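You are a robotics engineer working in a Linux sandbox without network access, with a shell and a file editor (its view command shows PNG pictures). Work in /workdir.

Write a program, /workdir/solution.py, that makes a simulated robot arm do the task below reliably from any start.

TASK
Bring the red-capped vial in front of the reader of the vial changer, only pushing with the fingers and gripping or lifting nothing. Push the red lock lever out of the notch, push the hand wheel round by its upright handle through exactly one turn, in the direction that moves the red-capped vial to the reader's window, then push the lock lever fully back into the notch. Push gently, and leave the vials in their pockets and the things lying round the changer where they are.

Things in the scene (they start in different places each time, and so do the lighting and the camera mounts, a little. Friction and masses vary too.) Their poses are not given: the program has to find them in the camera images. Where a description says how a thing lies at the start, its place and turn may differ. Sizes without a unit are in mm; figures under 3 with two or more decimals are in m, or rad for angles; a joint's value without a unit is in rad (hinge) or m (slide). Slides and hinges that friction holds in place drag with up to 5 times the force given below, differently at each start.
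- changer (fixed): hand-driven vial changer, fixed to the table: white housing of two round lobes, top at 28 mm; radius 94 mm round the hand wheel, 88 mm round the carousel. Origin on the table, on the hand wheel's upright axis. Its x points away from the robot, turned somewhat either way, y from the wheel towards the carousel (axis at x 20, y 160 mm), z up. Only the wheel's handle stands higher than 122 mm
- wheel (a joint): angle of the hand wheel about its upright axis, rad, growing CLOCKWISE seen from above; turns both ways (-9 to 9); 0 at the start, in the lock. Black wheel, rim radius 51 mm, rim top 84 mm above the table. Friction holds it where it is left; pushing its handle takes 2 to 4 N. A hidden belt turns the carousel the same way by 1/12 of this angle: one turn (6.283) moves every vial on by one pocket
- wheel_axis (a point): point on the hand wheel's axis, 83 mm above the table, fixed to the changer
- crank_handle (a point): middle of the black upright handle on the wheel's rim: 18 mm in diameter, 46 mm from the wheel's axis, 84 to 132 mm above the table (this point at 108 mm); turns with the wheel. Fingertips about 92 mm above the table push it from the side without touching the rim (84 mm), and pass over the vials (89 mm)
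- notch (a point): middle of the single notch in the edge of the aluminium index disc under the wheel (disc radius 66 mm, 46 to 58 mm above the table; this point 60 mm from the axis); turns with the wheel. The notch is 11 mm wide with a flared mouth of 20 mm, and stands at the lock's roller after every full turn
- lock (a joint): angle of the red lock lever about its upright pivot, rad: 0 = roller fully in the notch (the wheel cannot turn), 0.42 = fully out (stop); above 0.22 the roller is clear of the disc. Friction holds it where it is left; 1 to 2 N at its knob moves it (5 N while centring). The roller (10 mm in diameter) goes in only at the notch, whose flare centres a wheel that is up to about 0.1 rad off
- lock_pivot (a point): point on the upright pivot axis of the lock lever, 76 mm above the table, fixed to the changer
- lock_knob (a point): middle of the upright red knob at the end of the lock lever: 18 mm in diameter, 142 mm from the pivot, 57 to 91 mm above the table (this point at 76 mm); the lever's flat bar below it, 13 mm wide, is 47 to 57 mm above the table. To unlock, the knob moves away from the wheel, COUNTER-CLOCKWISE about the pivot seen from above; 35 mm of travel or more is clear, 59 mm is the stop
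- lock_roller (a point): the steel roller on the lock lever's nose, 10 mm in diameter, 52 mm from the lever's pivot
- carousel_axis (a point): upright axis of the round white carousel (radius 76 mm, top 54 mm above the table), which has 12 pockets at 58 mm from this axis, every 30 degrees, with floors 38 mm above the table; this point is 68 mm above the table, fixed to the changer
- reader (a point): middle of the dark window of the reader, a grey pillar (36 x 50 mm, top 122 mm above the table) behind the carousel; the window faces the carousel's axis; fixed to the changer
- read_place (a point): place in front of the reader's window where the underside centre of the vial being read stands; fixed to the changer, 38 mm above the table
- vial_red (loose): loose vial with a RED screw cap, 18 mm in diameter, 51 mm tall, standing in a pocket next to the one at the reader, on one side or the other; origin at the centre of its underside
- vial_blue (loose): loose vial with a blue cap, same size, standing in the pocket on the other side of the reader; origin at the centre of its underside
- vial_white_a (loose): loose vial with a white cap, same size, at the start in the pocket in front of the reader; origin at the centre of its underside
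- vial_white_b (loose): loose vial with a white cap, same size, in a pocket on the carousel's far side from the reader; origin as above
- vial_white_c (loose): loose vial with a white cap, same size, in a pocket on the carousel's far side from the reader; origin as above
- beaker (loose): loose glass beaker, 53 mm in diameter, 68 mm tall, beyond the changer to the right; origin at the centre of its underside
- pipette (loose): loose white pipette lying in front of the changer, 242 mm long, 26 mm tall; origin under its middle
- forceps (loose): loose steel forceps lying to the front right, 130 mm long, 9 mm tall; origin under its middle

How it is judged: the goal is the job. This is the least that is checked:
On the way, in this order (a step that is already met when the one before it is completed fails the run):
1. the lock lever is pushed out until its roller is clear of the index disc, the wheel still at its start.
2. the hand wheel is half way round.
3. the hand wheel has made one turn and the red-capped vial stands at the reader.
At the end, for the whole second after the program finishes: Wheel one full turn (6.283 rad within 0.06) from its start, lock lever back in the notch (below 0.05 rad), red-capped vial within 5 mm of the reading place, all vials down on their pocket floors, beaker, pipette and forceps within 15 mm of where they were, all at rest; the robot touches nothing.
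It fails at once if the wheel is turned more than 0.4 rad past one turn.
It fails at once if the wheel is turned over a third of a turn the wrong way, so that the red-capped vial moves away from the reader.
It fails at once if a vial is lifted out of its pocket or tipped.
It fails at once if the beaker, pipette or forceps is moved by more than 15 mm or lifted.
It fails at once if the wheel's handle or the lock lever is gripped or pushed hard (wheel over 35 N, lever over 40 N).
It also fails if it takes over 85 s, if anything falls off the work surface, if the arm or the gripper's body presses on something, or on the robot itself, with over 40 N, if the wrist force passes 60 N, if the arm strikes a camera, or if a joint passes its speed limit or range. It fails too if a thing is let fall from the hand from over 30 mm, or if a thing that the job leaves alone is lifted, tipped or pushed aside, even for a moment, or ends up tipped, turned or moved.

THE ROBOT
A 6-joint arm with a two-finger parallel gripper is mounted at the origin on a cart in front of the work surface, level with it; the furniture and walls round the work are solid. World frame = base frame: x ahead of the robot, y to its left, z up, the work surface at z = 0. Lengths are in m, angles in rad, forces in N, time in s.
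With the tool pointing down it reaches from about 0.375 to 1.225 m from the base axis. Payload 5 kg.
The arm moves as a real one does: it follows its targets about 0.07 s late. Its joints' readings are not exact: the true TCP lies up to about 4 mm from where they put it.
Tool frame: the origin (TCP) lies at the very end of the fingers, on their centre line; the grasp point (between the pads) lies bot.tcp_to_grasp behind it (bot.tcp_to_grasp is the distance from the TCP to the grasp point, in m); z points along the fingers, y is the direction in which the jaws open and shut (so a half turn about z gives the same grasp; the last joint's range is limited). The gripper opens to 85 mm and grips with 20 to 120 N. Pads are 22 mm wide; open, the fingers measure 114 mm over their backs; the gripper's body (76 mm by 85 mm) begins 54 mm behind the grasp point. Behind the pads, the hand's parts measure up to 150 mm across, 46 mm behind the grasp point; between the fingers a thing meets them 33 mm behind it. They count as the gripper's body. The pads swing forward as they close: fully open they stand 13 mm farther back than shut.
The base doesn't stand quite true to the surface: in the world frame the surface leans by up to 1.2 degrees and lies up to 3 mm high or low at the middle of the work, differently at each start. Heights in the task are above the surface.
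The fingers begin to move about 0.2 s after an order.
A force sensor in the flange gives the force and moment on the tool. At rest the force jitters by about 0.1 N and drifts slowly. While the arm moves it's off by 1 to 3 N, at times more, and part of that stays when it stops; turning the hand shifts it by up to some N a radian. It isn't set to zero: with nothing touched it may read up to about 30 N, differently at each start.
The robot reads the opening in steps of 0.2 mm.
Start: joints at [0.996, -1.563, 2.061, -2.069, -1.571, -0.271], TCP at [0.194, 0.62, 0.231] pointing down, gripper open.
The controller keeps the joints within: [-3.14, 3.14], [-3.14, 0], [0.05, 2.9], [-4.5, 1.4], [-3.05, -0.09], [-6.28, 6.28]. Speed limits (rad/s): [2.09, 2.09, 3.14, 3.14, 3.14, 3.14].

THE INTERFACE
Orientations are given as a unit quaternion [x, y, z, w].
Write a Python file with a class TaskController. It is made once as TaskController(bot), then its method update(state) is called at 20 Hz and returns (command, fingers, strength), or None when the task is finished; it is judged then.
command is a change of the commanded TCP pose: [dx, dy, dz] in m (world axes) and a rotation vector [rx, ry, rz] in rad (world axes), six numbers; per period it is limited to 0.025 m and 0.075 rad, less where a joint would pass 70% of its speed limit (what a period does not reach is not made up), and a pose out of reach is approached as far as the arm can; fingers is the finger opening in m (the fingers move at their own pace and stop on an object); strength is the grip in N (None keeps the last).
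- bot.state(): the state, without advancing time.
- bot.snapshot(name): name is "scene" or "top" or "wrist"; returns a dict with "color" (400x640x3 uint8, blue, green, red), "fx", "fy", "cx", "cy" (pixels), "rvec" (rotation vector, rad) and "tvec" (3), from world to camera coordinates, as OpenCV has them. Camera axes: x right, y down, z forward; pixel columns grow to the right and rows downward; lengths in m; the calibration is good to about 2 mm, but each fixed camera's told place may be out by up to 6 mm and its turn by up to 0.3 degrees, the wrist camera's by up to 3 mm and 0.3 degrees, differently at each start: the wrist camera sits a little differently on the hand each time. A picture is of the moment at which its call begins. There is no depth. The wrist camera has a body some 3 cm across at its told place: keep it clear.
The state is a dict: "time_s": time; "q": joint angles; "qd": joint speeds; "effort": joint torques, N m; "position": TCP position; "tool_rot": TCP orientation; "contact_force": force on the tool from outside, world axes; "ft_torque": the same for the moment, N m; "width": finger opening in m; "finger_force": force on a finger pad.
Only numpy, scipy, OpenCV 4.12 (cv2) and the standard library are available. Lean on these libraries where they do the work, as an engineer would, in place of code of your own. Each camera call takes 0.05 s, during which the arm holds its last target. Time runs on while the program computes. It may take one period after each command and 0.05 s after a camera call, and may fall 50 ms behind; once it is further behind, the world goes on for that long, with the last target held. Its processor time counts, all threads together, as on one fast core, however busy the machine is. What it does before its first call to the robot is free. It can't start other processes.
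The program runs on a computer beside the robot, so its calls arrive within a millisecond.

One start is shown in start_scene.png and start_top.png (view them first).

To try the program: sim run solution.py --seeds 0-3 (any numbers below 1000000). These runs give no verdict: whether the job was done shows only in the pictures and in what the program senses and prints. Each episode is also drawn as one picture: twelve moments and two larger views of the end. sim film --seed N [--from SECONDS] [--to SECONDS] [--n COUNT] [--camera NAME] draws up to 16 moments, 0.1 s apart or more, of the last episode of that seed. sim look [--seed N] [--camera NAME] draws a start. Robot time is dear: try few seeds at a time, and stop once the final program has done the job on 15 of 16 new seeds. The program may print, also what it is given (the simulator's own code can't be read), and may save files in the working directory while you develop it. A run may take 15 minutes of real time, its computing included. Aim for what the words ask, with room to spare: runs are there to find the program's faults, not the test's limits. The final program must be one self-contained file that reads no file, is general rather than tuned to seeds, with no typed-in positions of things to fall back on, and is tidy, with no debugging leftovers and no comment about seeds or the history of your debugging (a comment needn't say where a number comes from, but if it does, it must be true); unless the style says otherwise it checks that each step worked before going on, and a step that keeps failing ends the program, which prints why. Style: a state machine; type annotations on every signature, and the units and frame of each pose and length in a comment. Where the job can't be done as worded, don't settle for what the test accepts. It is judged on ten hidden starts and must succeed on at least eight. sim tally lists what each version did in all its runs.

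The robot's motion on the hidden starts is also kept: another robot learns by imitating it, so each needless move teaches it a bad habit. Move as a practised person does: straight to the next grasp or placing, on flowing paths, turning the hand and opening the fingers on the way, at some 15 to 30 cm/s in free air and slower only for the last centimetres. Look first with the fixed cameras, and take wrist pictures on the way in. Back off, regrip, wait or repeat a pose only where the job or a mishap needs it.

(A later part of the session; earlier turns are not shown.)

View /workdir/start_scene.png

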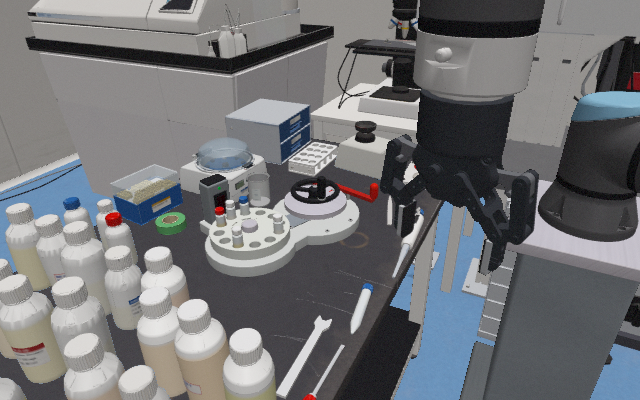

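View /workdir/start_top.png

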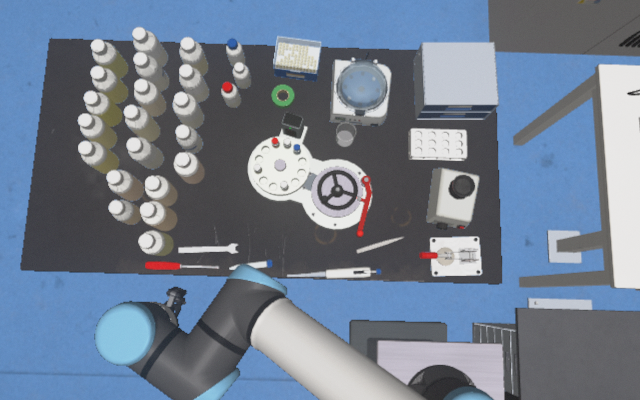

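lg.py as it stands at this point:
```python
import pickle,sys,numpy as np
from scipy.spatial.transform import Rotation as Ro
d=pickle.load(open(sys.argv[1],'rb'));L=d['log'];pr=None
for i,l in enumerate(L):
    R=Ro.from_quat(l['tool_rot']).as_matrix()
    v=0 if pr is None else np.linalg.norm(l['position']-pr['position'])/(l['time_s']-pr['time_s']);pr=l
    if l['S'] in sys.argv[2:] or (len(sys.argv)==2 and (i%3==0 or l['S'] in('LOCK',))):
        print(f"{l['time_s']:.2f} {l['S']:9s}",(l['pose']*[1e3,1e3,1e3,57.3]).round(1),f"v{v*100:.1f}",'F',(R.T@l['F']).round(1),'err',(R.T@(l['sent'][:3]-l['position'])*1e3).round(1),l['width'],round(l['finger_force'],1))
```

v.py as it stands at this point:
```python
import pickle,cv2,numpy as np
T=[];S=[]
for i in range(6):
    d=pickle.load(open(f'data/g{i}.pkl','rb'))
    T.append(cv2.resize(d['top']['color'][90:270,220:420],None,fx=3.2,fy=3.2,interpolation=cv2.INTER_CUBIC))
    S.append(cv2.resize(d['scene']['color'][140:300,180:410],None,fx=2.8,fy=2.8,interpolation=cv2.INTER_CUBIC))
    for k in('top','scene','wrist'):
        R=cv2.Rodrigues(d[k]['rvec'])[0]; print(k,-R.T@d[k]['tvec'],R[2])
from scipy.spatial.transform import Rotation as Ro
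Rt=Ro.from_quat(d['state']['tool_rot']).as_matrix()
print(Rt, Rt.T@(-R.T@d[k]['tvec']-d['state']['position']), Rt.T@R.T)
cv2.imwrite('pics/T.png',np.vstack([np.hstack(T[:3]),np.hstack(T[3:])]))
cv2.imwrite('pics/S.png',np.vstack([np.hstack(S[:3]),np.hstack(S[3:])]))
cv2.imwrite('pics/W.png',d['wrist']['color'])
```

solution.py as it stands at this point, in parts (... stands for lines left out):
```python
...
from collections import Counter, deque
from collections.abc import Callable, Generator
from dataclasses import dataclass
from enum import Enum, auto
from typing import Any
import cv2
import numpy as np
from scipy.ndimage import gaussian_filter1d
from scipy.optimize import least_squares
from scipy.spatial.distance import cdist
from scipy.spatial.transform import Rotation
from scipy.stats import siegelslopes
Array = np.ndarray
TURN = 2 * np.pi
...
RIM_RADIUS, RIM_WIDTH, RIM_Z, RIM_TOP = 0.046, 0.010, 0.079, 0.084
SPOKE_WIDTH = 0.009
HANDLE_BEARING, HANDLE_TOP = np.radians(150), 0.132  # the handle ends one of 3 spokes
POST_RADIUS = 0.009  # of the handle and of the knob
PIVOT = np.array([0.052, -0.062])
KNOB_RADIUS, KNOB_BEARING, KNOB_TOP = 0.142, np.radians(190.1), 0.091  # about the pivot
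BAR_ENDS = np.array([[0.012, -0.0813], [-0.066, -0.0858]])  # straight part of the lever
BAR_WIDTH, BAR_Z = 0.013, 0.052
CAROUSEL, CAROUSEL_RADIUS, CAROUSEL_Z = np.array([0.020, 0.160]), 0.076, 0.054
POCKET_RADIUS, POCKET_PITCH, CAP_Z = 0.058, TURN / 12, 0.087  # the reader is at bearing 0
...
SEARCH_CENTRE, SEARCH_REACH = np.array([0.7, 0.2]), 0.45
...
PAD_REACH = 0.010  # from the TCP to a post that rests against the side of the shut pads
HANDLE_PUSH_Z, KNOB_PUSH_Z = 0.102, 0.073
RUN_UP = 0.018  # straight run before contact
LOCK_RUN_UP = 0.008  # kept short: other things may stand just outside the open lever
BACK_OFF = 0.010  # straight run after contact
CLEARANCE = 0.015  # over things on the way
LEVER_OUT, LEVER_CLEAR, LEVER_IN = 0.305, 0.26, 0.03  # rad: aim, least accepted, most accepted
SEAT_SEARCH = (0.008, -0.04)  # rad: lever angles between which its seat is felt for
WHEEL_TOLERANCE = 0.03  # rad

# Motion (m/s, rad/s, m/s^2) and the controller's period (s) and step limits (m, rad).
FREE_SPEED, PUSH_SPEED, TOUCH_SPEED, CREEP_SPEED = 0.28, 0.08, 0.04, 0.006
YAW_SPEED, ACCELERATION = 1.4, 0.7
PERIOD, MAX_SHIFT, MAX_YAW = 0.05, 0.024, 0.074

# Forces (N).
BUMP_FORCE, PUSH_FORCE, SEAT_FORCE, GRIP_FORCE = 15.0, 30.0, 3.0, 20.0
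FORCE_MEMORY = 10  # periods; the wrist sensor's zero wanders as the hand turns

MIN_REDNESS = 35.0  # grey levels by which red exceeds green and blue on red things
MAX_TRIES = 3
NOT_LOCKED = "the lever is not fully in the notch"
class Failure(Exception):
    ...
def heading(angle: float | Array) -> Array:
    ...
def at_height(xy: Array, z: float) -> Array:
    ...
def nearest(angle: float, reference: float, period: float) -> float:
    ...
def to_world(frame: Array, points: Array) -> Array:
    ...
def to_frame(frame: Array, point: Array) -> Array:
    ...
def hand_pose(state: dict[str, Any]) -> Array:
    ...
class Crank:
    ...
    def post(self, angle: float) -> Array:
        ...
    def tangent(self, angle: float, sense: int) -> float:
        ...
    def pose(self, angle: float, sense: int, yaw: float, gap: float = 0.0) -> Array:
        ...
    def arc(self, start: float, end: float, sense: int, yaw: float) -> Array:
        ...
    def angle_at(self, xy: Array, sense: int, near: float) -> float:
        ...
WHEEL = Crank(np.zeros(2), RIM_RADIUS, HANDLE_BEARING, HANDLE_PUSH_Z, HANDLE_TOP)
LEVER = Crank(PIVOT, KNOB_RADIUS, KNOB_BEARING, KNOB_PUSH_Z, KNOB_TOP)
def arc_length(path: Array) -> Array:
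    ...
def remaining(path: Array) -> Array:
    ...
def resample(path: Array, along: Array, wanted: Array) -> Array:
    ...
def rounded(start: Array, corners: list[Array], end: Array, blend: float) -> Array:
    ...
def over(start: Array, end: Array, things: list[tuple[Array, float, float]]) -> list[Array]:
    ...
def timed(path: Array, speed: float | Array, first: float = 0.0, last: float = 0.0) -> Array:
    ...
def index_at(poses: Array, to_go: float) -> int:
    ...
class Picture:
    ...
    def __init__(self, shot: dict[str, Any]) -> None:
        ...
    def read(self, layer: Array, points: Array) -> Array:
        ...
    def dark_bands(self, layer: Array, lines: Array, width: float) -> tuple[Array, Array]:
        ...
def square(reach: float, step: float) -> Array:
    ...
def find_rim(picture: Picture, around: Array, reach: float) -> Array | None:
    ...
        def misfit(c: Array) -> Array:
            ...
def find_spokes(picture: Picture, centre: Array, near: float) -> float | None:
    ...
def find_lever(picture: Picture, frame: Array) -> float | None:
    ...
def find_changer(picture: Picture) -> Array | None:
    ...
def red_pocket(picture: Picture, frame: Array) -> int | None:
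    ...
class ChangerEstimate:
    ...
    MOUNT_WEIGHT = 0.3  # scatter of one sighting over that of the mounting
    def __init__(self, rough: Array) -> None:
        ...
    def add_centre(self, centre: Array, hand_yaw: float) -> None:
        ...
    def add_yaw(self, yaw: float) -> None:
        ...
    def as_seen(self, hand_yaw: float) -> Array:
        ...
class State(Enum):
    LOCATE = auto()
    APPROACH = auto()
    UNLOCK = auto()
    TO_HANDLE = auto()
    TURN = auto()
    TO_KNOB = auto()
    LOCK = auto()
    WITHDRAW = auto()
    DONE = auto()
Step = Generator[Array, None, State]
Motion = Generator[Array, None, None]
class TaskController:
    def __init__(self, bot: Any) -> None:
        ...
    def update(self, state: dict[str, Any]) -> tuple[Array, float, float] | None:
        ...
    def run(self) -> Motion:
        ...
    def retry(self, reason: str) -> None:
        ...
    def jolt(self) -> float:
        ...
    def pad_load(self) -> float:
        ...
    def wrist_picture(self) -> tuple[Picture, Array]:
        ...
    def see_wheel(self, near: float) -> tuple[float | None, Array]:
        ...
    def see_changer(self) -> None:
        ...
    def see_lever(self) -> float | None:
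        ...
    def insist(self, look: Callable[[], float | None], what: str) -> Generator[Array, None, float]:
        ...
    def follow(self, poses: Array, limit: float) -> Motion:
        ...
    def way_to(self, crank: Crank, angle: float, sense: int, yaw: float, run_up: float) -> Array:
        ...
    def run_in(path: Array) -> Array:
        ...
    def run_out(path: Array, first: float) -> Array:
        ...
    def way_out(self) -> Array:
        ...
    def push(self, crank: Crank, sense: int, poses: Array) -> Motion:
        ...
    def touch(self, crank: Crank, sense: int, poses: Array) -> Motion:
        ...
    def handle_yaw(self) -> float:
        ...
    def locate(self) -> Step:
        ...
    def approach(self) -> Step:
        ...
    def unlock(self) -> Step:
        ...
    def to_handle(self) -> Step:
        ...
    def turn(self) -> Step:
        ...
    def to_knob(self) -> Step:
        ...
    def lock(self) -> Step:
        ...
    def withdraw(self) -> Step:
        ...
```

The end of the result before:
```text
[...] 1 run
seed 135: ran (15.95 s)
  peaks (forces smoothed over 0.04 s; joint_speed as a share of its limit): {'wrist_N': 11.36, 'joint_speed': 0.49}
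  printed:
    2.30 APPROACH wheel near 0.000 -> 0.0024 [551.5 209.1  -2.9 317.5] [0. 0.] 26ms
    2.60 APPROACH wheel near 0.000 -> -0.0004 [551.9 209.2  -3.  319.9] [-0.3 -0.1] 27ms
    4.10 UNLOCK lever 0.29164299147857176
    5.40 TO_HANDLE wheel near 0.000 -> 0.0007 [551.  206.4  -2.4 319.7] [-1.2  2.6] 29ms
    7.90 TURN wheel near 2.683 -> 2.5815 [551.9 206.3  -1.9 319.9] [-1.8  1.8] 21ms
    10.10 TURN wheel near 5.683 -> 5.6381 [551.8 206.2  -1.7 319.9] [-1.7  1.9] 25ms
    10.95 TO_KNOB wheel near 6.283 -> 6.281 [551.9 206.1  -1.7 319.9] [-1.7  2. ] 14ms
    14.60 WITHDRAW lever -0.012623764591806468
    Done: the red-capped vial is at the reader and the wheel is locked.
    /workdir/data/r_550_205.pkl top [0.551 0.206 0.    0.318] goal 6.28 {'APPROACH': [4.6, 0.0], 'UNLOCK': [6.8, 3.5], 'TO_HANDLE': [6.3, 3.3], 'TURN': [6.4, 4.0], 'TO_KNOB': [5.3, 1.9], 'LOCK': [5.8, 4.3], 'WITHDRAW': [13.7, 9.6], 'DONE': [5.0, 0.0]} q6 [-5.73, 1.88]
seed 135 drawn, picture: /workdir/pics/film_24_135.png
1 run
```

```bash
cd /workdir; python lg.py data/r_520_213.pkl TO_KNOB LOCK | sed -n 22,52p;  python lg.py data/r_550_205.pkl TO_KNOB LOCK | sed -n 22,52p; sim film --seed 135 --from 11.9 --to 13.1 --n 6 --camera wrist; sed -n '/^class State/,$p' solution.py; awk 'length>100' solution.py
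```

View /workdir/pics/film_24_135.png

```text
11.80 TO_KNOB   [ -52.5 -104.   120.9  280.1] v28.1 F [ 3.7  1.  -0.8] err [30.   7.6  9.6] 0.0 0.0
11.85 TO_KNOB   [ -54.8 -116.1  117.1  282.8] v28.1 F [3.7 1.6 0.9] err [28.5  8.7  9.2] 0.0 0.0
11.90 TO_KNOB   [ -56.7 -126.4  113.8  285.1] v27.8 F [2.8 0.2 0.8] err [25.4  9.2  8.3] 0.0 0.0
12.00 TO_KNOB   [ -58.3 -134.9  110.3  287.1] v17.7 F [-1.   0.1 -0.9] err [17.2  7.3  6.5] 0.0 0.0
12.05 TO_KNOB   [ -59.5 -141.7  106.4  288.7] v15.6 F [2.2 0.1 1.6] err [16.5  7.7  8.2] 0.0 0.0
12.10 TO_KNOB   [ -60.5 -146.7  102.   290.1] v18.0 F [ 2.7 -0.6  0.1] err [13.1  6.8  9.4] 0.0 0.0
12.15 TO_KNOB   [ -61.1 -150.    97.   291.4] v16.6 F [ 2.5  0.7 -0.5] err [ 9.4  5.3 10.6] 0.0 0.0
12.20 TO_KNOB   [ -61.4 -151.5   91.7  292.5] v14.2 F [ 1.5 -0.6 -1.8] err [ 5.7  3.5 11.7] 0.0 0.0
12.25 TO_KNOB   [ -61.4 -151.6   86.7  293.6] v12.4 F [ 3.   0.7 -0.9] err [ 2.3  1.7 11.9] 0.0 0.0
12.30 TO_KNOB   [ -61.5 -151.4   82.5  294.5] v11.1 F [1.1 0.1 0.3] err [ 0.3  0.5 11. ] 0.0 0.0
12.35 TO_KNOB   [ -61.7 -151.1   79.   295.2] v10.3 F [ 0.7  0.  -1.3] err [-0.6  0.1  9.4] 0.0 0.0
12.40 TO_KNOB   [ -62.  -150.5   76.2  295.8] v9.1 F [-0.1 -0.1 -0.2] err [-1.1 -0.   7.7] 0.0 0.0
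12.45 TO_KNOB   [ -62.4 -149.6   74.   296.3] v7.6 F [2.9 0.8 0. ] err [-1.7  0.   6.1] 0.0 0.0
12.50 TO_KNOB   [ -63.2 -148.1   73.   296.7] v6.2 F [-0.6 -0.5 -0.3] err [-2.8  0.   4. ] 0.0 0.0
12.55 TO_KNOB   [ -64.2 -146.3   73.   297.2] v4.9 F [ 1.   0.3 -0.1] err [-3.9  0.   1.7] 0.0 0.0
12.60 TO_KNOB   [ -65.1 -144.6   73.   297.6] v4.1 F [ 0.  -0.4  1. ] err [-4.4 -0.   0.3] 0.0 0.0
12.65 LOCK      [ -66.8 -142.1   73.   296.4] v3.8 F [0.7 0.2 1.3] err [-5.5  0.3 -0.1] 0.0 0.0
12.70 LOCK      [ -69.  -138.6   73.   294.7] v4.0 F [-0.  -0.8  1.4] err [-7.6  0.7 -0.1] 0.0 0.0
12.75 LOCK      [ -71.2 -135.1   73.   293.1] v5.1 F [ 6.3 -0.3  2.8] err [-9.1  0.9  0. ] 0.0 2.2
12.80 LOCK      [ -73.3 -131.5   73.   291.4] v7.1 F [5.6 0.2 5.6] err [-9.7  1.   0.1] 0.0 2.2
12.85 LOCK      [ -75.2 -127.9   73.   289.8] v8.2 F [4.6 0.6 4.1] err [-9.8  1.   0. ] 0.0 2.2
12.90 LOCK      [ -77.1 -124.2   73.   288.1] v8.3 F [4.4 2.4 5. ] err [-9.7  1.   0. ] 0.0 2.2
12.95 LOCK      [ -78.8 -120.4   73.   286.5] v8.4 F [5.4 0.  3.3] err [-9.7  0.9 -0. ] 0.0 2.2
13.00 LOCK      [ -80.4 -116.6   73.   284.8] v8.3 F [4.1 0.1 4.5] err [-9.7  0.9 -0. ] 0.0 2.2
13.05 LOCK      [ -81.9 -112.9   73.   283.2] v8.3 F [3.2 0.2 4.2] err [-9.5  0.9 -0. ] 0.0 2.2
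13.10 LOCK      [ -82.9 -110.3   73.   282.1] v8.3 F [4.7 0.7 4. ] err [-8.1  0.8 -0. ] 0.0 2.2
13.15 LOCK      [ -83.4 -108.7   73.   281.4] v7.9 F [2.2 0.5 4.1] err [-5.9  0.6 -0.1] 0.0 2.2
13.20 LOCK      [ -83.8 -107.7   73.   281. ] v6.3 F [-3.4  1.   2.4] err [-3.8  0.3 -0.1] 0.0 2.1
13.25 LOCK      [ -84.  -107.1   73.   280.7] v4.2 F [-1.7  0.5 -0.7] err [-2.4  0.2 -0.1] 0.0 2.1
13.30 LOCK      [ -84.1 -106.7   73.   280.6] v2.6 F [-0.2  0.9  0.1] err [-1.5  0.1 -0.1] 0.0 2.1
13.35 LOCK      [ -84.2 -106.4   73.   280.5] v1.6 F [-0.8  0.2 -0.1] err [-1.   0.  -0.1] 0.0 2.1
11.90 TO_KNOB   [ -53.  -102.5  121.   279. ] v28.1 F [ 0.6  0.5 -0.2] err [30.1  7.4  9.7] 0.0 0.0
11.95 TO_KNOB   [ -55.5 -114.7  117.2  281.8] v28.1 F [-0.1  0.9  0.7] err [28.7  8.6  9.3] 0.0 0.0
12.00 TO_KNOB   [ -57.6 -125.1  113.8  284.2] v27.9 F [-1.2 -0.6  3.9] err [25.7  9.2  8.6] 0.0 0.0
12.10 TO_KNOB   [ -59.3 -133.7  110.3  286.2] v17.9 F [-2.3 -1.4 -2. ] err [17.5  7.3  6.7] 0.0 0.0
12.15 TO_KNOB   [ -60.6 -140.3  106.3  287.9] v15.7 F [-0.9  0.7  0. ] err [16.5  7.7  8.3] 0.0 0.0
12.20 TO_KNOB   [ -61.6 -145.2  102.   289.2] v18.3 F [-1.4  0.5  0.4] err [13.   6.7  9.3] 0.0 0.0
12.25 TO_KNOB   [ -62.2 -148.5   97.1  290.5] v16.5 F [0.5 0.2 0.6] err [ 9.3  5.2 10.5] 0.0 0.0
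12.30 TO_KNOB   [ -62.5 -150.    91.8  291.7] v14.0 F [-0.2 -1.3 -0.1] err [ 5.6  3.5 11.6] 0.0 0.0
12.35 TO_KNOB   [ -62.6 -150.1   86.7  292.8] v12.2 F [ 0.  -1.  -1.8] err [ 2.3  1.7 12. ] 0.0 0.0
12.40 TO_KNOB   [ -62.7 -149.9   82.5  293.7] v11.1 F [ 0.2 -1.7 -1.4] err [ 0.3  0.5 11. ] 0.0 0.0
12.45 TO_KNOB   [ -62.8 -149.6   79.   294.4] v10.3 F [ 0.8 -1.7 -1.6] err [-0.6  0.1  9.4] 0.0 0.0
12.50 TO_KNOB   [ -63.1 -149.    76.2  295. ] v9.1 F [ 1.2  0.3 -3. ] err [-1.1 -0.   7.7] 0.0 0.0
12.55 TO_KNOB   [ -63.6 -148.1   74.   295.5] v7.6 F [2.1 1.1 1.3] err [-1.7  0.   6.1] 0.0 0.0
12.60 TO_KNOB   [ -64.4 -146.6   73.   296. ] v6.1 F [ 0.7 -0.8  0.4] err [-2.8  0.   4.1] 0.0 0.0
12.65 TO_KNOB   [ -65.3 -144.8   73.   296.4] v5.1 F [ 0.2 -1.2  0.1] err [-3.9  0.   1.7] 0.0 0.0
12.70 TO_KNOB   [ -66.2 -143.    73.   296.8] v4.1 F [-0.7 -0.7  0.6] err [-4.4 -0.   0.3] 0.0 0.0
12.75 LOCK      [ -67.8 -140.6   73.   295.7] v3.8 F [-0.9  1.1  0.5] err [-5.4  0.3 -0.1] 0.0 0.0
12.80 LOCK      [ -69.9 -137.3   73.   294.1] v3.9 F [3.3 0.  1.8] err [-7.4  0.7 -0.1] 0.0 1.7
12.85 LOCK      [ -72.  -133.8   73.   292.5] v5.0 F [3.2 1.1 4. ] err [-8.9  0.9  0. ] 0.0 1.7
12.90 LOCK      [ -73.9 -130.3   73.   290.9] v7.1 F [3.5 0.2 3.5] err [-9.3  0.9 -0. ] 0.0 1.7
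12.95 LOCK      [ -75.8 -126.8   73.   289.3] v8.0 F [ 4.  -0.2  4. ] err [-9.4  0.9 -0. ] 0.0 1.7
13.00 LOCK      [ -77.5 -123.2   73.   287.7] v8.1 F [4.2 1.6 3.3] err [-9.3  0.9 -0. ] 0.0 1.7
13.05 LOCK      [ -79.2 -119.6   73.   286.1] v8.0 F [3.  0.5 3.6] err [-9.3  0.9 -0. ] 0.0 1.7
13.10 LOCK      [ -80.8 -115.9   73.   284.5] v8.0 F [3.9 1.3 4. ] err [-9.3  0.9 -0. ] 0.0 1.7
13.15 LOCK      [ -82.1 -112.4   73.   283. ] v8.0 F [3.2 0.1 2.9] err [-9.   0.8 -0. ] 0.0 1.7
13.20 LOCK      [ -83.  -110.1   73.   282. ] v8.0 F [ 4.7 -0.5  3.3] err [-7.5  0.7 -0.1] 0.0 1.7
13.25 LOCK      [ -83.5 -108.6   73.   281.4] v7.5 F [0.4 1.  3.3] err [-5.4  0.5 -0.1] 0.0 1.6
13.30 LOCK      [ -83.8 -107.7   73.   281. ] v5.8 F [-0.7  0.4 -0. ] err [-3.5  0.3 -0.1] 0.0 1.6
13.35 LOCK      [ -84.  -107.1   73.   280.7] v3.8 F [-0.4  1.2  0.3] err [-2.2  0.2 -0.1] 0.0 1.6
13.40 LOCK      [ -84.1 -106.7   73.   280.6] v2.4 F [-0.4  1.9 -0. ] err [-1.4  0.1 -0.1] 0.0 1.6
13.45 LOCK      [ -84.2 -106.4   73.   280.5] v1.5 F [-0.3  0.8  0.2] err [-1.  -0.  -0.1] 0.0 1.6
picture: /workdir/pics/part_1_135.png
class State(Enum):
    LOCATE = auto()
    APPROACH = auto()
    UNLOCK = auto()
    TO_HANDLE = auto()
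    TURN = auto()
    TO_KNOB = auto()
    LOCK = auto()
    WITHDRAW = auto()
    DONE = auto()


# A state yields one hand pose (changer frame) per period and returns the next state.
Step = Generator[Array, None, State]
Motion = Generator[Array, None, None]


class TaskController:
    def __init__(self, bot: Any) -> None:
        self.bot = bot
        self.sensed = bot.state()
        self.sent = hand_pose(self.sensed)  # commanded pose, world frame
        self.pose = self.sent.copy()  # commanded pose, changer frame
        self.frame = np.zeros(4)  # changer's world pose as moved in; eases to the estimate
        self.top_frame = np.zeros(4)  # changer's world pose as the top camera has it
        self.changer = ChangerEstimate(self.frame)
        self.forces: deque[Array] = deque([self.sensed["contact_force"]], FORCE_MEMORY)  # world
        self.wheel = self.lever = 0.0  # joint angles as last known, rad
        self.goal = 0.0  # wheel angle that brings the red cap to the reader, rad
        self.sense = 1  # of the push on the wheel
        self.away = np.zeros(3)  # unit vector away from the post being pushed, changer frame
        self.tries: Counter[str] = Counter()
        self.state = State.LOCATE
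        self.motion = self.run()

    def update(self, state: dict[str, Any]) -> tuple[Array, float, float] | None:
        self.sensed = state
        self.forces.append(state["contact_force"])
        pose = next(self.motion, None)
        if pose is None:
            return None
        self.pose = pose
        self.frame += 0.3 * (self.changer.frame - self.frame)
        step = np.append(to_world(self.frame, pose[:3]), pose[3] + self.frame[3]) - self.sent
        step /= max(1.0, np.linalg.norm(step[:3]) / MAX_SHIFT, abs(step[3]) / MAX_YAW)
        self.sent += step
        return np.array([*step[:3], 0.0, 0.0, step[3]]), 0.0, GRIP_FORCE

    def run(self) -> Motion:
        states: dict[State, Callable[[], Step]] = {
            State.LOCATE: self.locate, State.APPROACH: self.approach,
            State.UNLOCK: self.unlock, State.TO_HANDLE: self.to_handle,
            State.TURN: self.turn, State.TO_KNOB: self.to_knob,
            State.LOCK: self.lock, State.WITHDRAW: self.withdraw}
        try:
            while self.state is not State.DONE:
                self.state = yield from states[self.state]()
            print("Done: the red-capped vial is at the reader and the wheel is locked.")
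        except Failure as failure:
            print(f"Gave up in {self.state.name}: {failure}.")
            if self.away.any():
                yield from self.way_out()

    def retry(self, reason: str) -> None:
        """Count a mishap; one that keeps happening ends the program."""
        self.tries[reason] += 1
        if self.tries[reason] >= MAX_TRIES:
            raise Failure(reason)
        print(f"Trying again: {reason}.")

    # ---- sensing

    def jolt(self) -> float:
        """By how much (N) the force at the wrist has changed of late."""
        return float(np.linalg.norm(self.forces[-1] - self.forces[0]))

    def pad_load(self) -> float:
        """Force (N) on the two pads, which share a push."""
        return 2 * self.sensed["finger_force"]

    def wrist_picture(self) -> tuple[Picture, Array]:
        """A wrist picture and the hand's world pose at that moment."""
        hand = hand_pose(self.bot.state())
        return Picture(self.bot.snapshot("wrist")), hand

    def see_wheel(self, near: float) -> tuple[float | None, Array]:
        """The wheel's angle within 60 degrees of `near`, if seen, and the hand's world pose.

        Also refines the changer's pose.
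        """
        picture, hand = self.wrist_picture()
        frame = self.changer.as_seen(hand[3])
        centre = find_rim(picture, frame[:3] + [0, 0, RIM_Z], 0.026)
        if centre is None:
            return None, hand
        self.changer.add_centre(centre, hand[3])
        spoke = find_spokes(picture, centre, frame[3] + HANDLE_BEARING + near)
        return (None if spoke is None else spoke - HANDLE_BEARING - frame[3]), hand

    def see_changer(self) -> None:
        """Refine the changer's pose, yaw included, while the wheel is at its start."""
        angle, _ = self.see_wheel(0.0)
        if angle is not None:
            self.changer.add_yaw(self.changer.frame[3] + angle)

    def see_lever(self) -> float | None:
        picture, hand = self.wrist_picture()
        return find_lever(picture, self.changer.as_seen(hand[3]))

    def insist(self, look: Callable[[], float | None], what: str) -> Generator[Array, None, float]:
        """The result of a look, holding still to repeat it if it shows nothing."""
        while (angle := look()) is None:
            self.retry(f"{what} cannot be seen")
            yield from [self.pose] * 3
        return angle

    # ---- moving

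    def follow(self, poses: Array, limit: float) -> Motion:
        """Go through poses (changer frame), giving up at a force over `limit` (N)."""
        for pose in poses:
            if max(self.jolt(), self.pad_load()) > limit:
                raise Failure(f"the hand met more than {limit:.0f} N")
            yield pose

    def way_to(self, crank: Crank, angle: float, sense: int, yaw: float, run_up: float) -> Array:
        """Timed poses (changer frame) from the post last pushed to touching another.

        The last `run_up` (m) is along the coming push.
        """
        things = [(WHEEL.axis, RIM_RADIUS + RIM_WIDTH / 2, RIM_TOP),
                  (WHEEL.post(self.wheel), POST_RADIUS, WHEEL.top),
                  (LEVER.post(self.lever), POST_RADIUS, LEVER.top)]
        corners = over(self.pose[:3] + BACK_OFF * self.away,
                       crank.pose(angle, sense, yaw, run_up), things)
        corners[0][2] = np.clip(corners[1][2], self.pose[2], self.pose[2] + 2 * BACK_OFF)
        path = rounded(self.pose, corners, crank.pose(angle, sense, yaw), 0.03)
        return self.run_in(path)

    @staticmethod
    def run_in(path: Array) -> Array:
        """Timed poses along a path through free air that ends in a soft touch."""
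        speed = np.interp(remaining(path), [0.005, 0.07], [TOUCH_SPEED, FREE_SPEED])
        return timed(path, speed, last=TOUCH_SPEED)

    @staticmethod
    def run_out(path: Array, first: float) -> Array:
        """Timed poses along a push that starts at `first` (m/s) and ends at a creep."""
        speed = np.interp(remaining(path), [0.0, 0.008], [CREEP_SPEED, PUSH_SPEED])
        return timed(path, speed, first, CREEP_SPEED)

    def way_out(self) -> Array:
        """Timed poses (changer frame) back from the post last pushed and up clear of it."""
        corner = self.pose[:3] + BACK_OFF * (self.away + [0, 0, 1])
        end = np.array([*corner[:2], self.pose[2] + 0.05, self.pose[3]])
        return timed(rounded(self.pose, [corner], end, BACK_OFF), FREE_SPEED)

    def push(self, crank: Crank, sense: int, poses: Array) -> Motion:
        """Push a post through poses (changer frame), keeping track of the way back."""
        for pose in self.follow(poses, PUSH_FORCE):
            tangent = crank.tangent(crank.angle_at(pose[:2], sense, 0.0), sense)
            self.away = np.append(-heading(tangent), 0.0)
            yield pose

    def touch(self, crank: Crank, sense: int, poses: Array) -> Motion:
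        """Go through poses (changer frame) that end against a post."""
        close = index_at(poses, 0.01)
        yield from self.follow(poses[:close], BUMP_FORCE)
        yield from self.push(crank, sense, poses[close:])

    def handle_yaw(self) -> float:
        """Hand yaw (changer frame) for pushing the handle from where it stands.

        The camera leads, and the whole turn is centred in the last joint's range.
        """
        return nearest(WHEEL.tangent(self.wheel, self.sense), self.wheel - self.goal / 2, TURN)

    # ---- states

    def locate(self) -> Step:
        """Find the changer and the way to turn it with the top camera."""
        while True:
            picture = Picture(self.bot.snapshot("top"))
            frame = find_changer(picture)
            pocket = None if frame is None else red_pocket(picture, frame)
            if pocket:
                break
            self.retry("no changer with a red cap beside its reader is in sight")
            yield self.pose
        self.sense = -pocket
        self.goal = self.sense * TURN
        self.top_frame, self.frame, self.changer = frame, frame.copy(), ChangerEstimate(frame)
        self.pose = np.append(to_frame(frame, self.sent[:3]), self.sent[3] - frame[3])
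        return State.APPROACH

    def approach(self) -> Step:
        """Come down behind the knob, looking at the wheel on the way."""
        yaw = self.handle_yaw()
        entry = LEVER.pose(0.0, 1, yaw, RUN_UP)[:3]
        view = LEVER.pose(0.0, 1, yaw, 0.04)[:3] + [0, 0, 0.085]
        poses = self.run_in(rounded(self.pose, [view, entry], LEVER.pose(0.0, 1, yaw), 0.08))
        first, second = index_at(poses, 0.10), index_at(poses, 0.065)
        yield from self.follow(poses[:first], BUMP_FORCE)
        self.see_changer()
        yield from self.follow(poses[first:second], BUMP_FORCE)
        self.see_changer()
        while not self.changer.yaws:
            self.retry("the wrist camera does not find the wheel")
            yield from [self.pose] * 3
            self.see_changer()
        yield from self.touch(LEVER, 1, poses[second:])
        return State.UNLOCK

    def unlock(self) -> Step:
        """Swing the lever out, short of its stop, and see that it is clear."""
        start, end, speed = 0.0, LEVER_OUT, TOUCH_SPEED
        while True:
            path = LEVER.arc(start, end, 1, self.pose[3])
            yield from self.push(LEVER, 1, self.run_out(path, speed))
            self.lever = yield from self.insist(self.see_lever, "the lever")
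            if self.lever > LEVER_CLEAR:
                return State.TO_HANDLE
            self.retry("the lever is not clear of the disc")
            start, end, speed = end, end + min(LEVER_OUT - self.lever, 0.08), 0.0

    def to_handle(self) -> Step:
        """Go behind the handle, with a last look at the wheel before the first touch."""
        poses = self.way_to(WHEEL, self.wheel, self.sense, self.handle_yaw(), RUN_UP)
        look = index_at(poses, 0.035)
        yield from self.follow(poses[:look], PUSH_FORCE)
        if self.wheel == 0.0:
            self.see_changer()
        yield from self.touch(WHEEL, self.sense, poses[look:])
        return State.TURN

    def turn(self) -> Step:
        """Push the handle round; pictures on the way tell where the hand has to stop."""
        angle, lead, speed = self.wheel, 0.0, TOUCH_SPEED  # lead of the wheel on the model
        for to_go in (3.6, 0.6):
            end = self.goal - self.sense * to_go
            if self.sense * (end - angle) < 0.1:
                continue
            path = WHEEL.arc(angle, end, self.sense, self.pose[3])
            yield from self.push(WHEEL, self.sense, timed(path, PUSH_SPEED, speed, PUSH_SPEED))
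            angle, speed = end, PUSH_SPEED
            seen, hand = self.see_wheel(angle)
            if seen is not None:
                xy = to_frame(self.changer.frame, hand[:3])[:2]
                lead = seen - WHEEL.angle_at(xy, self.sense, angle)
                if abs(lead) > 0.3:
                    raise Failure("the wheel does not follow the hand")
        path = WHEEL.arc(angle, self.goal - lead, self.sense, self.pose[3])
        yield from self.push(WHEEL, self.sense, self.run_out(path, speed))
        yield from [self.pose] * 2  # the arm lags its targets
        self.wheel = self.goal
        return State.TO_KNOB

    def to_knob(self) -> Step:
        """Go to the knob's outer side, checking the wheel and the red cap on the way."""
        poses = self.way_to(LEVER, self.lever, -1, self.pose[3], LOCK_RUN_UP)
        leave, look = 3, index_at(poses, 0.06)
        yield from self.follow(poses[:leave], PUSH_FORCE)
        self.wheel = yield from self.insist(lambda: self.see_wheel(self.goal)[0], "the wheel")
        if abs(self.goal - self.wheel) > WHEEL_TOLERANCE:
            self.retry("the wheel is not at one full turn")
            self.sense = 1 if self.goal > self.wheel else -1
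            return State.TO_HANDLE
        yield from self.follow(poses[leave:look], PUSH_FORCE)
        while red_pocket(Picture(self.bot.snapshot("top")), self.top_frame) != 0:
            self.retry("the red cap is not at the reader")
            yield self.pose
        yield from self.touch(LEVER, -1, poses[look:])
        return State.LOCK

    def lock(self) -> Step:
        """Swing the lever in, then creep on until it is felt to be at the notch's bottom."""
        path = LEVER.arc(max(self.lever, LEVER_IN), SEAT_SEARCH[0], -1, self.pose[3])
        loads = []
        for pose in self.push(LEVER, -1, self.run_out(path, TOUCH_SPEED)):
            loads.append(self.pad_load())
            yield pose
        seated = np.median(loads) + SEAT_FORCE * (1 + self.tries[NOT_LOCKED])
        path = LEVER.arc(*SEAT_SEARCH, -1, self.pose[3])
        for pose in self.push(LEVER, -1, timed(path, CREEP_SPEED, first=CREEP_SPEED)):
            if self.pad_load() > seated:
                break
            yield pose
        return State.WITHDRAW

    def withdraw(self) -> Step:
        """Lift the hand clear and see that the lever is in."""
        yield from self.way_out()
        self.away = np.zeros(3)
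        self.lever = yield from self.insist(self.see_lever, "the lever")
        if self.lever < LEVER_IN:
            return State.DONE
        self.retry(NOT_LOCKED)
        poses = self.way_to(LEVER, self.lever, -1, self.pose[3], LOCK_RUN_UP)
        yield from self.touch(LEVER, -1, poses)
        return State.LOCK
        redness[pocket] = picture.read(picture.redness, to_world(frame, at_height(cap, CAP_Z))).mean()
```

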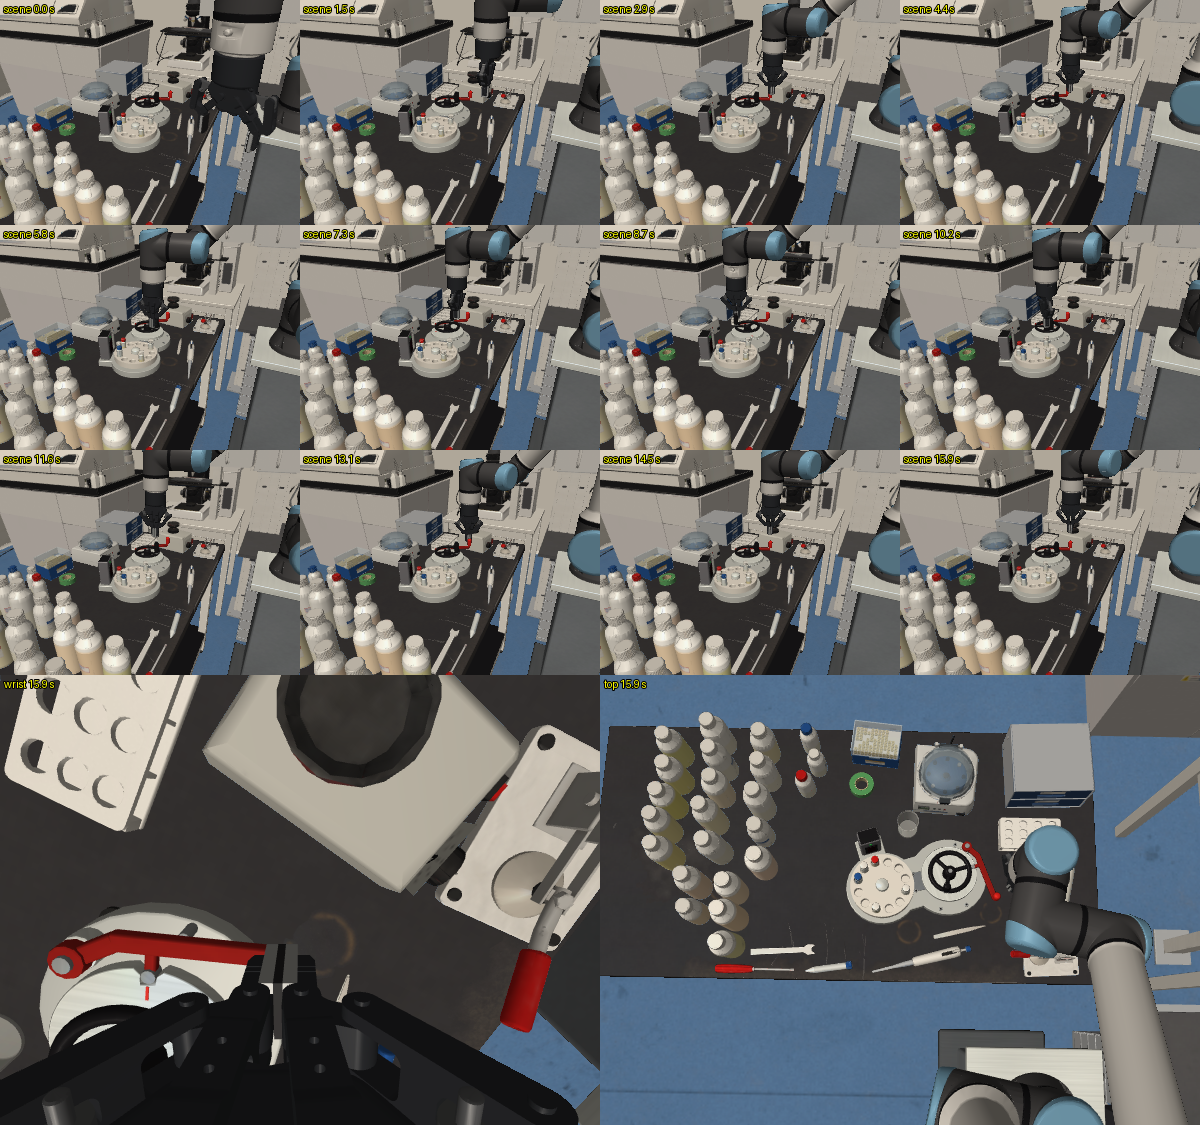

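```bash
cd /workdir; python - <<'E'
s=open('solution.py').read()
def rep(a,b,n=1):
    global s
    assert s.count(a)==n,(a,s.count(a)); s=s.replace(a,b)
rep('''        redness[pocket] = picture.read(picture.redness, to_world(frame, at_height(cap, CAP_Z))).mean()
''','''        points = to_world(frame, at_height(cap, CAP_Z))
        redness[pocket] = picture.read(picture.redness, points).mean()
''')
rep("self.frame += 0.3 * (","self.frame += EASING * (")
rep("0.05, 0.024, 0.074\n","0.05, 0.024, 0.074\nEASING = 0.3  # share of a correction to the changer's pose that is taken up per period\n")
rep('''            print("Done: the red-capped vial is at the reader and the wheel is locked.")
''','''            print(f"Done: red cap at the reader, wheel turned {abs(self.wheel):.3f} rad, "
                  f"lever at {self.lever:.3f} rad.")
''')
rep('''class TaskController:
''','''class TaskController:
    """Runs the states in turn and converts their poses into commands."""

''')
rep("        if self.wheel == 0.0:\n","        if self.wheel == 0.0:  # still at its start\n")
rep('''        self.forces: deque[Array] = deque([self.sensed["contact_force"]], FORCE_MEMORY)  # world
''','''        self.forces = deque([self.sensed["contact_force"]], FORCE_MEMORY)  # N, world frame
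''')
rep('''    def see_lever(self) -> float | None:
''','''    def see_lever(self) -> float | None:
        """The lever's angle in a wrist picture, if seen."""
''')
open('solution.py','w').write(s)
E
sim run solution.py --seeds 1000-1007
```

```text
seed 1000: ran (15.6 s)
  peaks (forces smoothed over 0.04 s; joint_speed as a share of its limit): {'wrist_N': 10.6, 'joint_speed': 0.49}
  printed:
    Done: red cap at the reader, wheel turned 6.292 rad, lever at -0.007 rad.
seed 1001: ran (14.95 s)
  peaks (forces smoothed over 0.04 s; joint_speed as a share of its limit): {'wrist_N': 8.53, 'joint_speed': 0.59}
  printed:
    Done: red cap at the reader, wheel turned 6.275 rad, lever at 0.000 rad.
seed 1002: ran (14.75 s)
  peaks (forces smoothed over 0.04 s; joint_speed as a share of its limit): {'wrist_N': 8.67, 'joint_speed': 0.64}
  printed:
    Done: red cap at the reader, wheel turned 6.281 rad, lever at -0.007 rad.
seed 1003: ran (15.85 s)
  peaks (forces smoothed over 0.04 s; joint_speed as a share of its limit): {'wrist_N': 6.25, 'joint_speed': 0.49}
  printed:
    Done: red cap at the reader, wheel turned 6.276 rad, lever at 0.002 rad.
seed 1004: ran (14.9 s)
  peaks (forces smoothed over 0.04 s; joint_speed as a share of its limit): {'wrist_N': 9.84, 'joint_speed': 0.62}
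  printed:
    Done: red cap at the reader, wheel turned 6.292 rad, lever at -0.000 rad.
seed 1005: ran (14.2 s)
  peaks (forces smoothed over 0.04 s; joint_speed as a share of its limit): {'wrist_N': 12.3, 'joint_speed': 0.63}
  printed:
    Done: red cap at the reader, wheel turned 6.280 rad, lever at 0.005 rad.
seed 1006: ran (14.3 s)
  peaks (forces smoothed over 0.04 s; joint_speed as a share of its limit): {'wrist_N': 8.08, 'joint_speed': 0.63}
  printed:
    Done: red cap at the reader, wheel turned 6.295 rad, lever at 0.003 rad.
seed 1007: ran (14.3 s)
  peaks (forces smoothed over 0.04 s; joint_speed as a share of its limit): {'wrist_N': 11.19, 'joint_speed': 0.6}
  printed:
    Done: red cap at the reader, wheel turned 6.290 rad, lever at -0.005 rad.
seed 1000 drawn, picture: /workdir/pics/film_32_1000.png
seed 1001 drawn, picture: /workdir/pics/film_32_1001.png
seed 1002 drawn, picture: /workdir/pics/film_32_1002.png
seed 1003 drawn, picture: /workdir/pics/film_32_1003.png
seed 1004 drawn, picture: /workdir/pics/film_32_1004.png
seed 1005 drawn, picture: /workdir/pics/film_32_1005.png
seed 1006 drawn, picture: /workdir/pics/film_32_1006.png
seed 1007 drawn, picture: /workdir/pics/film_32_1007.png
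8 run
```

```bash
cd /workdir; sim run solution.py --seeds 1008-1015 | grep -v drawn; sim tally | tail -3; python - <<'E'
import cv2,glob,numpy as np
T=[]
for s in range(1000,1016):
    im=cv2.imread(glob.glob(f'pics/film_*_{s}.png')[0]);w=cv2.resize(im[675:,:600],(240,180),interpolation=cv2.INTER_AREA)
    t=cv2.resize(im[785:1005,790:1030],(480,440),interpolation=cv2.INTER_CUBIC);cv2.putText(t,str(s),(5,20),0,.7,(0,255,255),2);T.append(t)
cv2.imwrite('pics/T.png',np.vstack([np.hstack(T[i:i+4]) for i in range(0,16,4)]))
E
```

View /workdir/pics/T.png

```text
seed 1008: ran (15.55 s)
  peaks (forces smoothed over 0.04 s; joint_speed as a share of its limit): {'wrist_N': 8.61, 'joint_speed': 0.49}
  printed:
    Done: red cap at the reader, wheel turned 6.285 rad, lever at 0.003 rad.
seed 1009: ran (14.55 s)
  peaks (forces smoothed over 0.04 s; joint_speed as a share of its limit): {'wrist_N': 8.68, 'joint_speed': 0.64}
  printed:
    Done: red cap at the reader, wheel turned 6.292 rad, lever at -0.002 rad.
seed 1010: ran (15.6 s)
  peaks (forces smoothed over 0.04 s; joint_speed as a share of its limit): {'wrist_N': 12.17, 'joint_speed': 0.5}
  printed:
    Done: red cap at the reader, wheel turned 6.293 rad, lever at 0.001 rad.
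seed 1011: ran (14.45 s)
  peaks (forces smoothed over 0.04 s; joint_speed as a share of its limit): {'wrist_N': 11.06, 'joint_speed': 0.62}
  printed:
    Done: red cap at the reader, wheel turned 6.288 rad, lever at 0.000 rad.
seed 1012: ran (14.9 s)
  peaks (forces smoothed over 0.04 s; joint_speed as a share of its limit): {'wrist_N': 9.62, 'joint_speed': 0.62}
  printed:
    Done: red cap at the reader, wheel turned 6.278 rad, lever at -0.011 rad.
seed 1013: ran (14.6 s)
  peaks (forces smoothed over 0.04 s; joint_speed as a share of its limit): {'wrist_N': 8.66, 'joint_speed': 0.62}
  printed:
    Done: red cap at the reader, wheel turned 6.273 rad, lever at 0.000 rad.
seed 1014: ran (15.1 s)
  peaks (forces smoothed over 0.04 s; joint_speed as a share of its limit): {'wrist_N': 13.22, 'joint_speed': 0.59}
  printed:
    Done: red cap at the reader, wheel turned 6.285 rad, lever at -0.007 rad.
seed 1015: ran (14.35 s)
  peaks (forces smoothed over 0.04 s; joint_speed as a share of its limit): {'wrist_N': 8.71, 'joint_speed': 0.61}
  printed:
    Done: red cap at the reader, wheel turned 6.296 rad, lever at 0.001 rad.
8 run
version 7, dev.py: 4 runs, on seeds 6-9; peak wrist force 13 N, highest fall 0 mm, largest shift of a thing to be left alone 0 mm
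version 8, dev.py: 3 runs, on seeds 6,103,135; peak wrist force 12 N, highest fall 0 mm, largest shift of a thing to be left alone 0 mm
version 9, solution.py as it stands: 16 runs, on seeds 1000-1015; peak wrist force 13 N, highest fall 0 mm, largest shift of a thing to be left alone 0 mm
```

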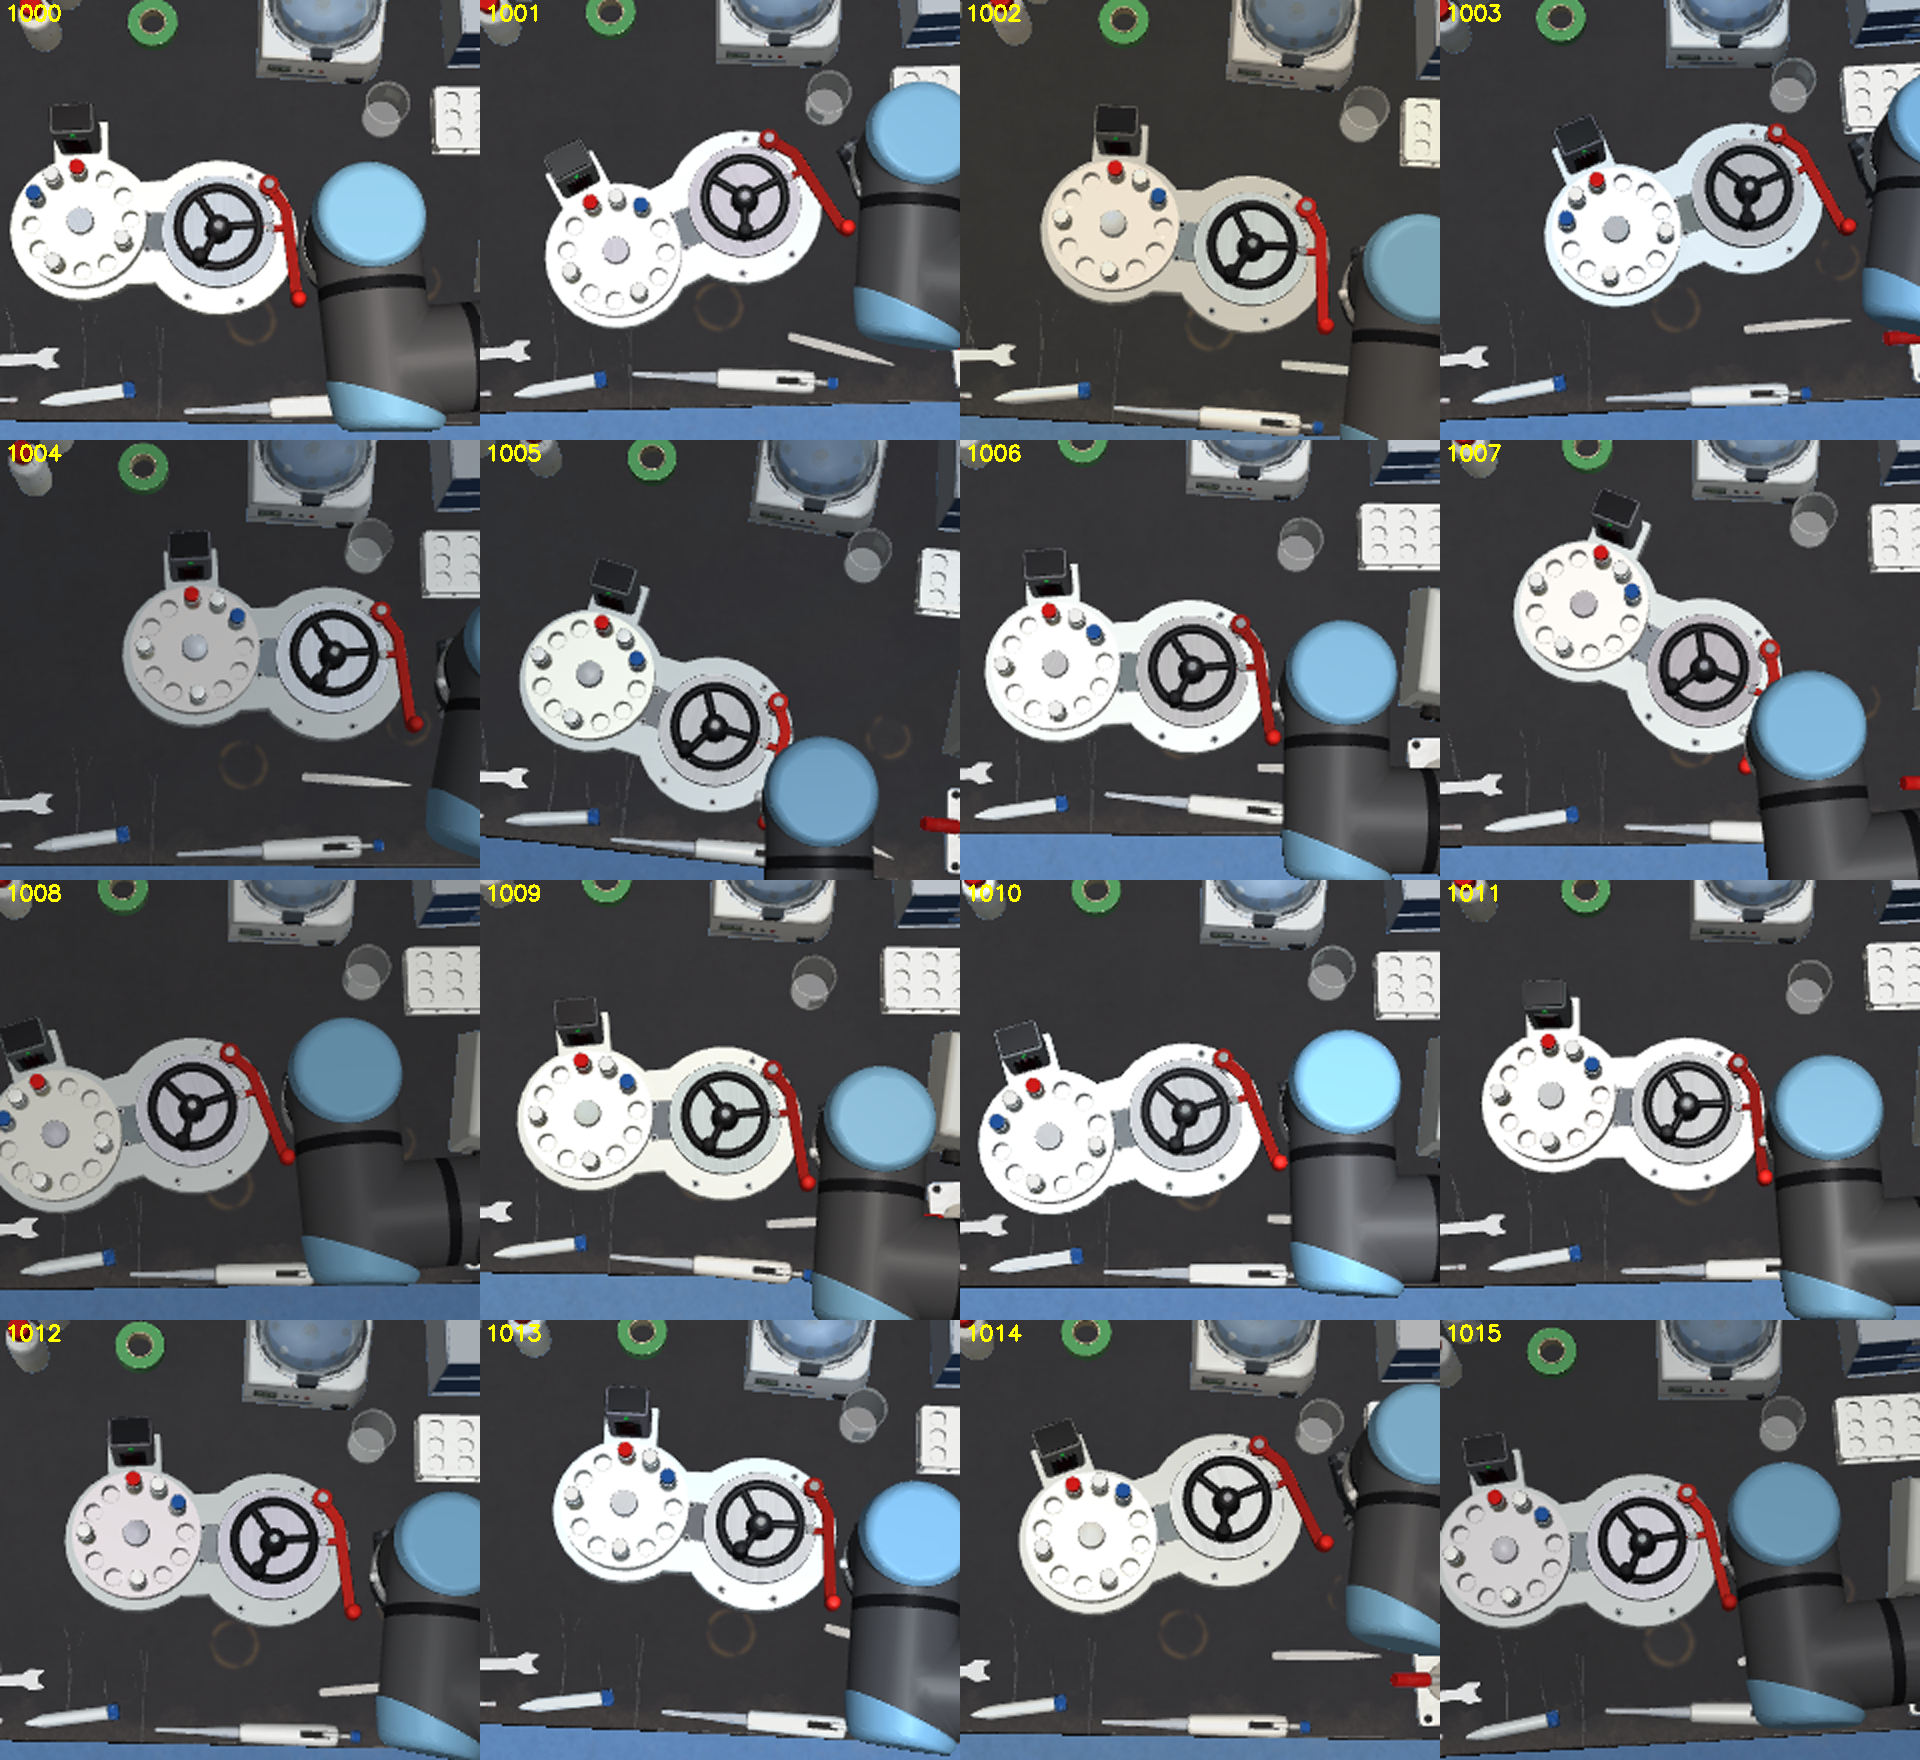

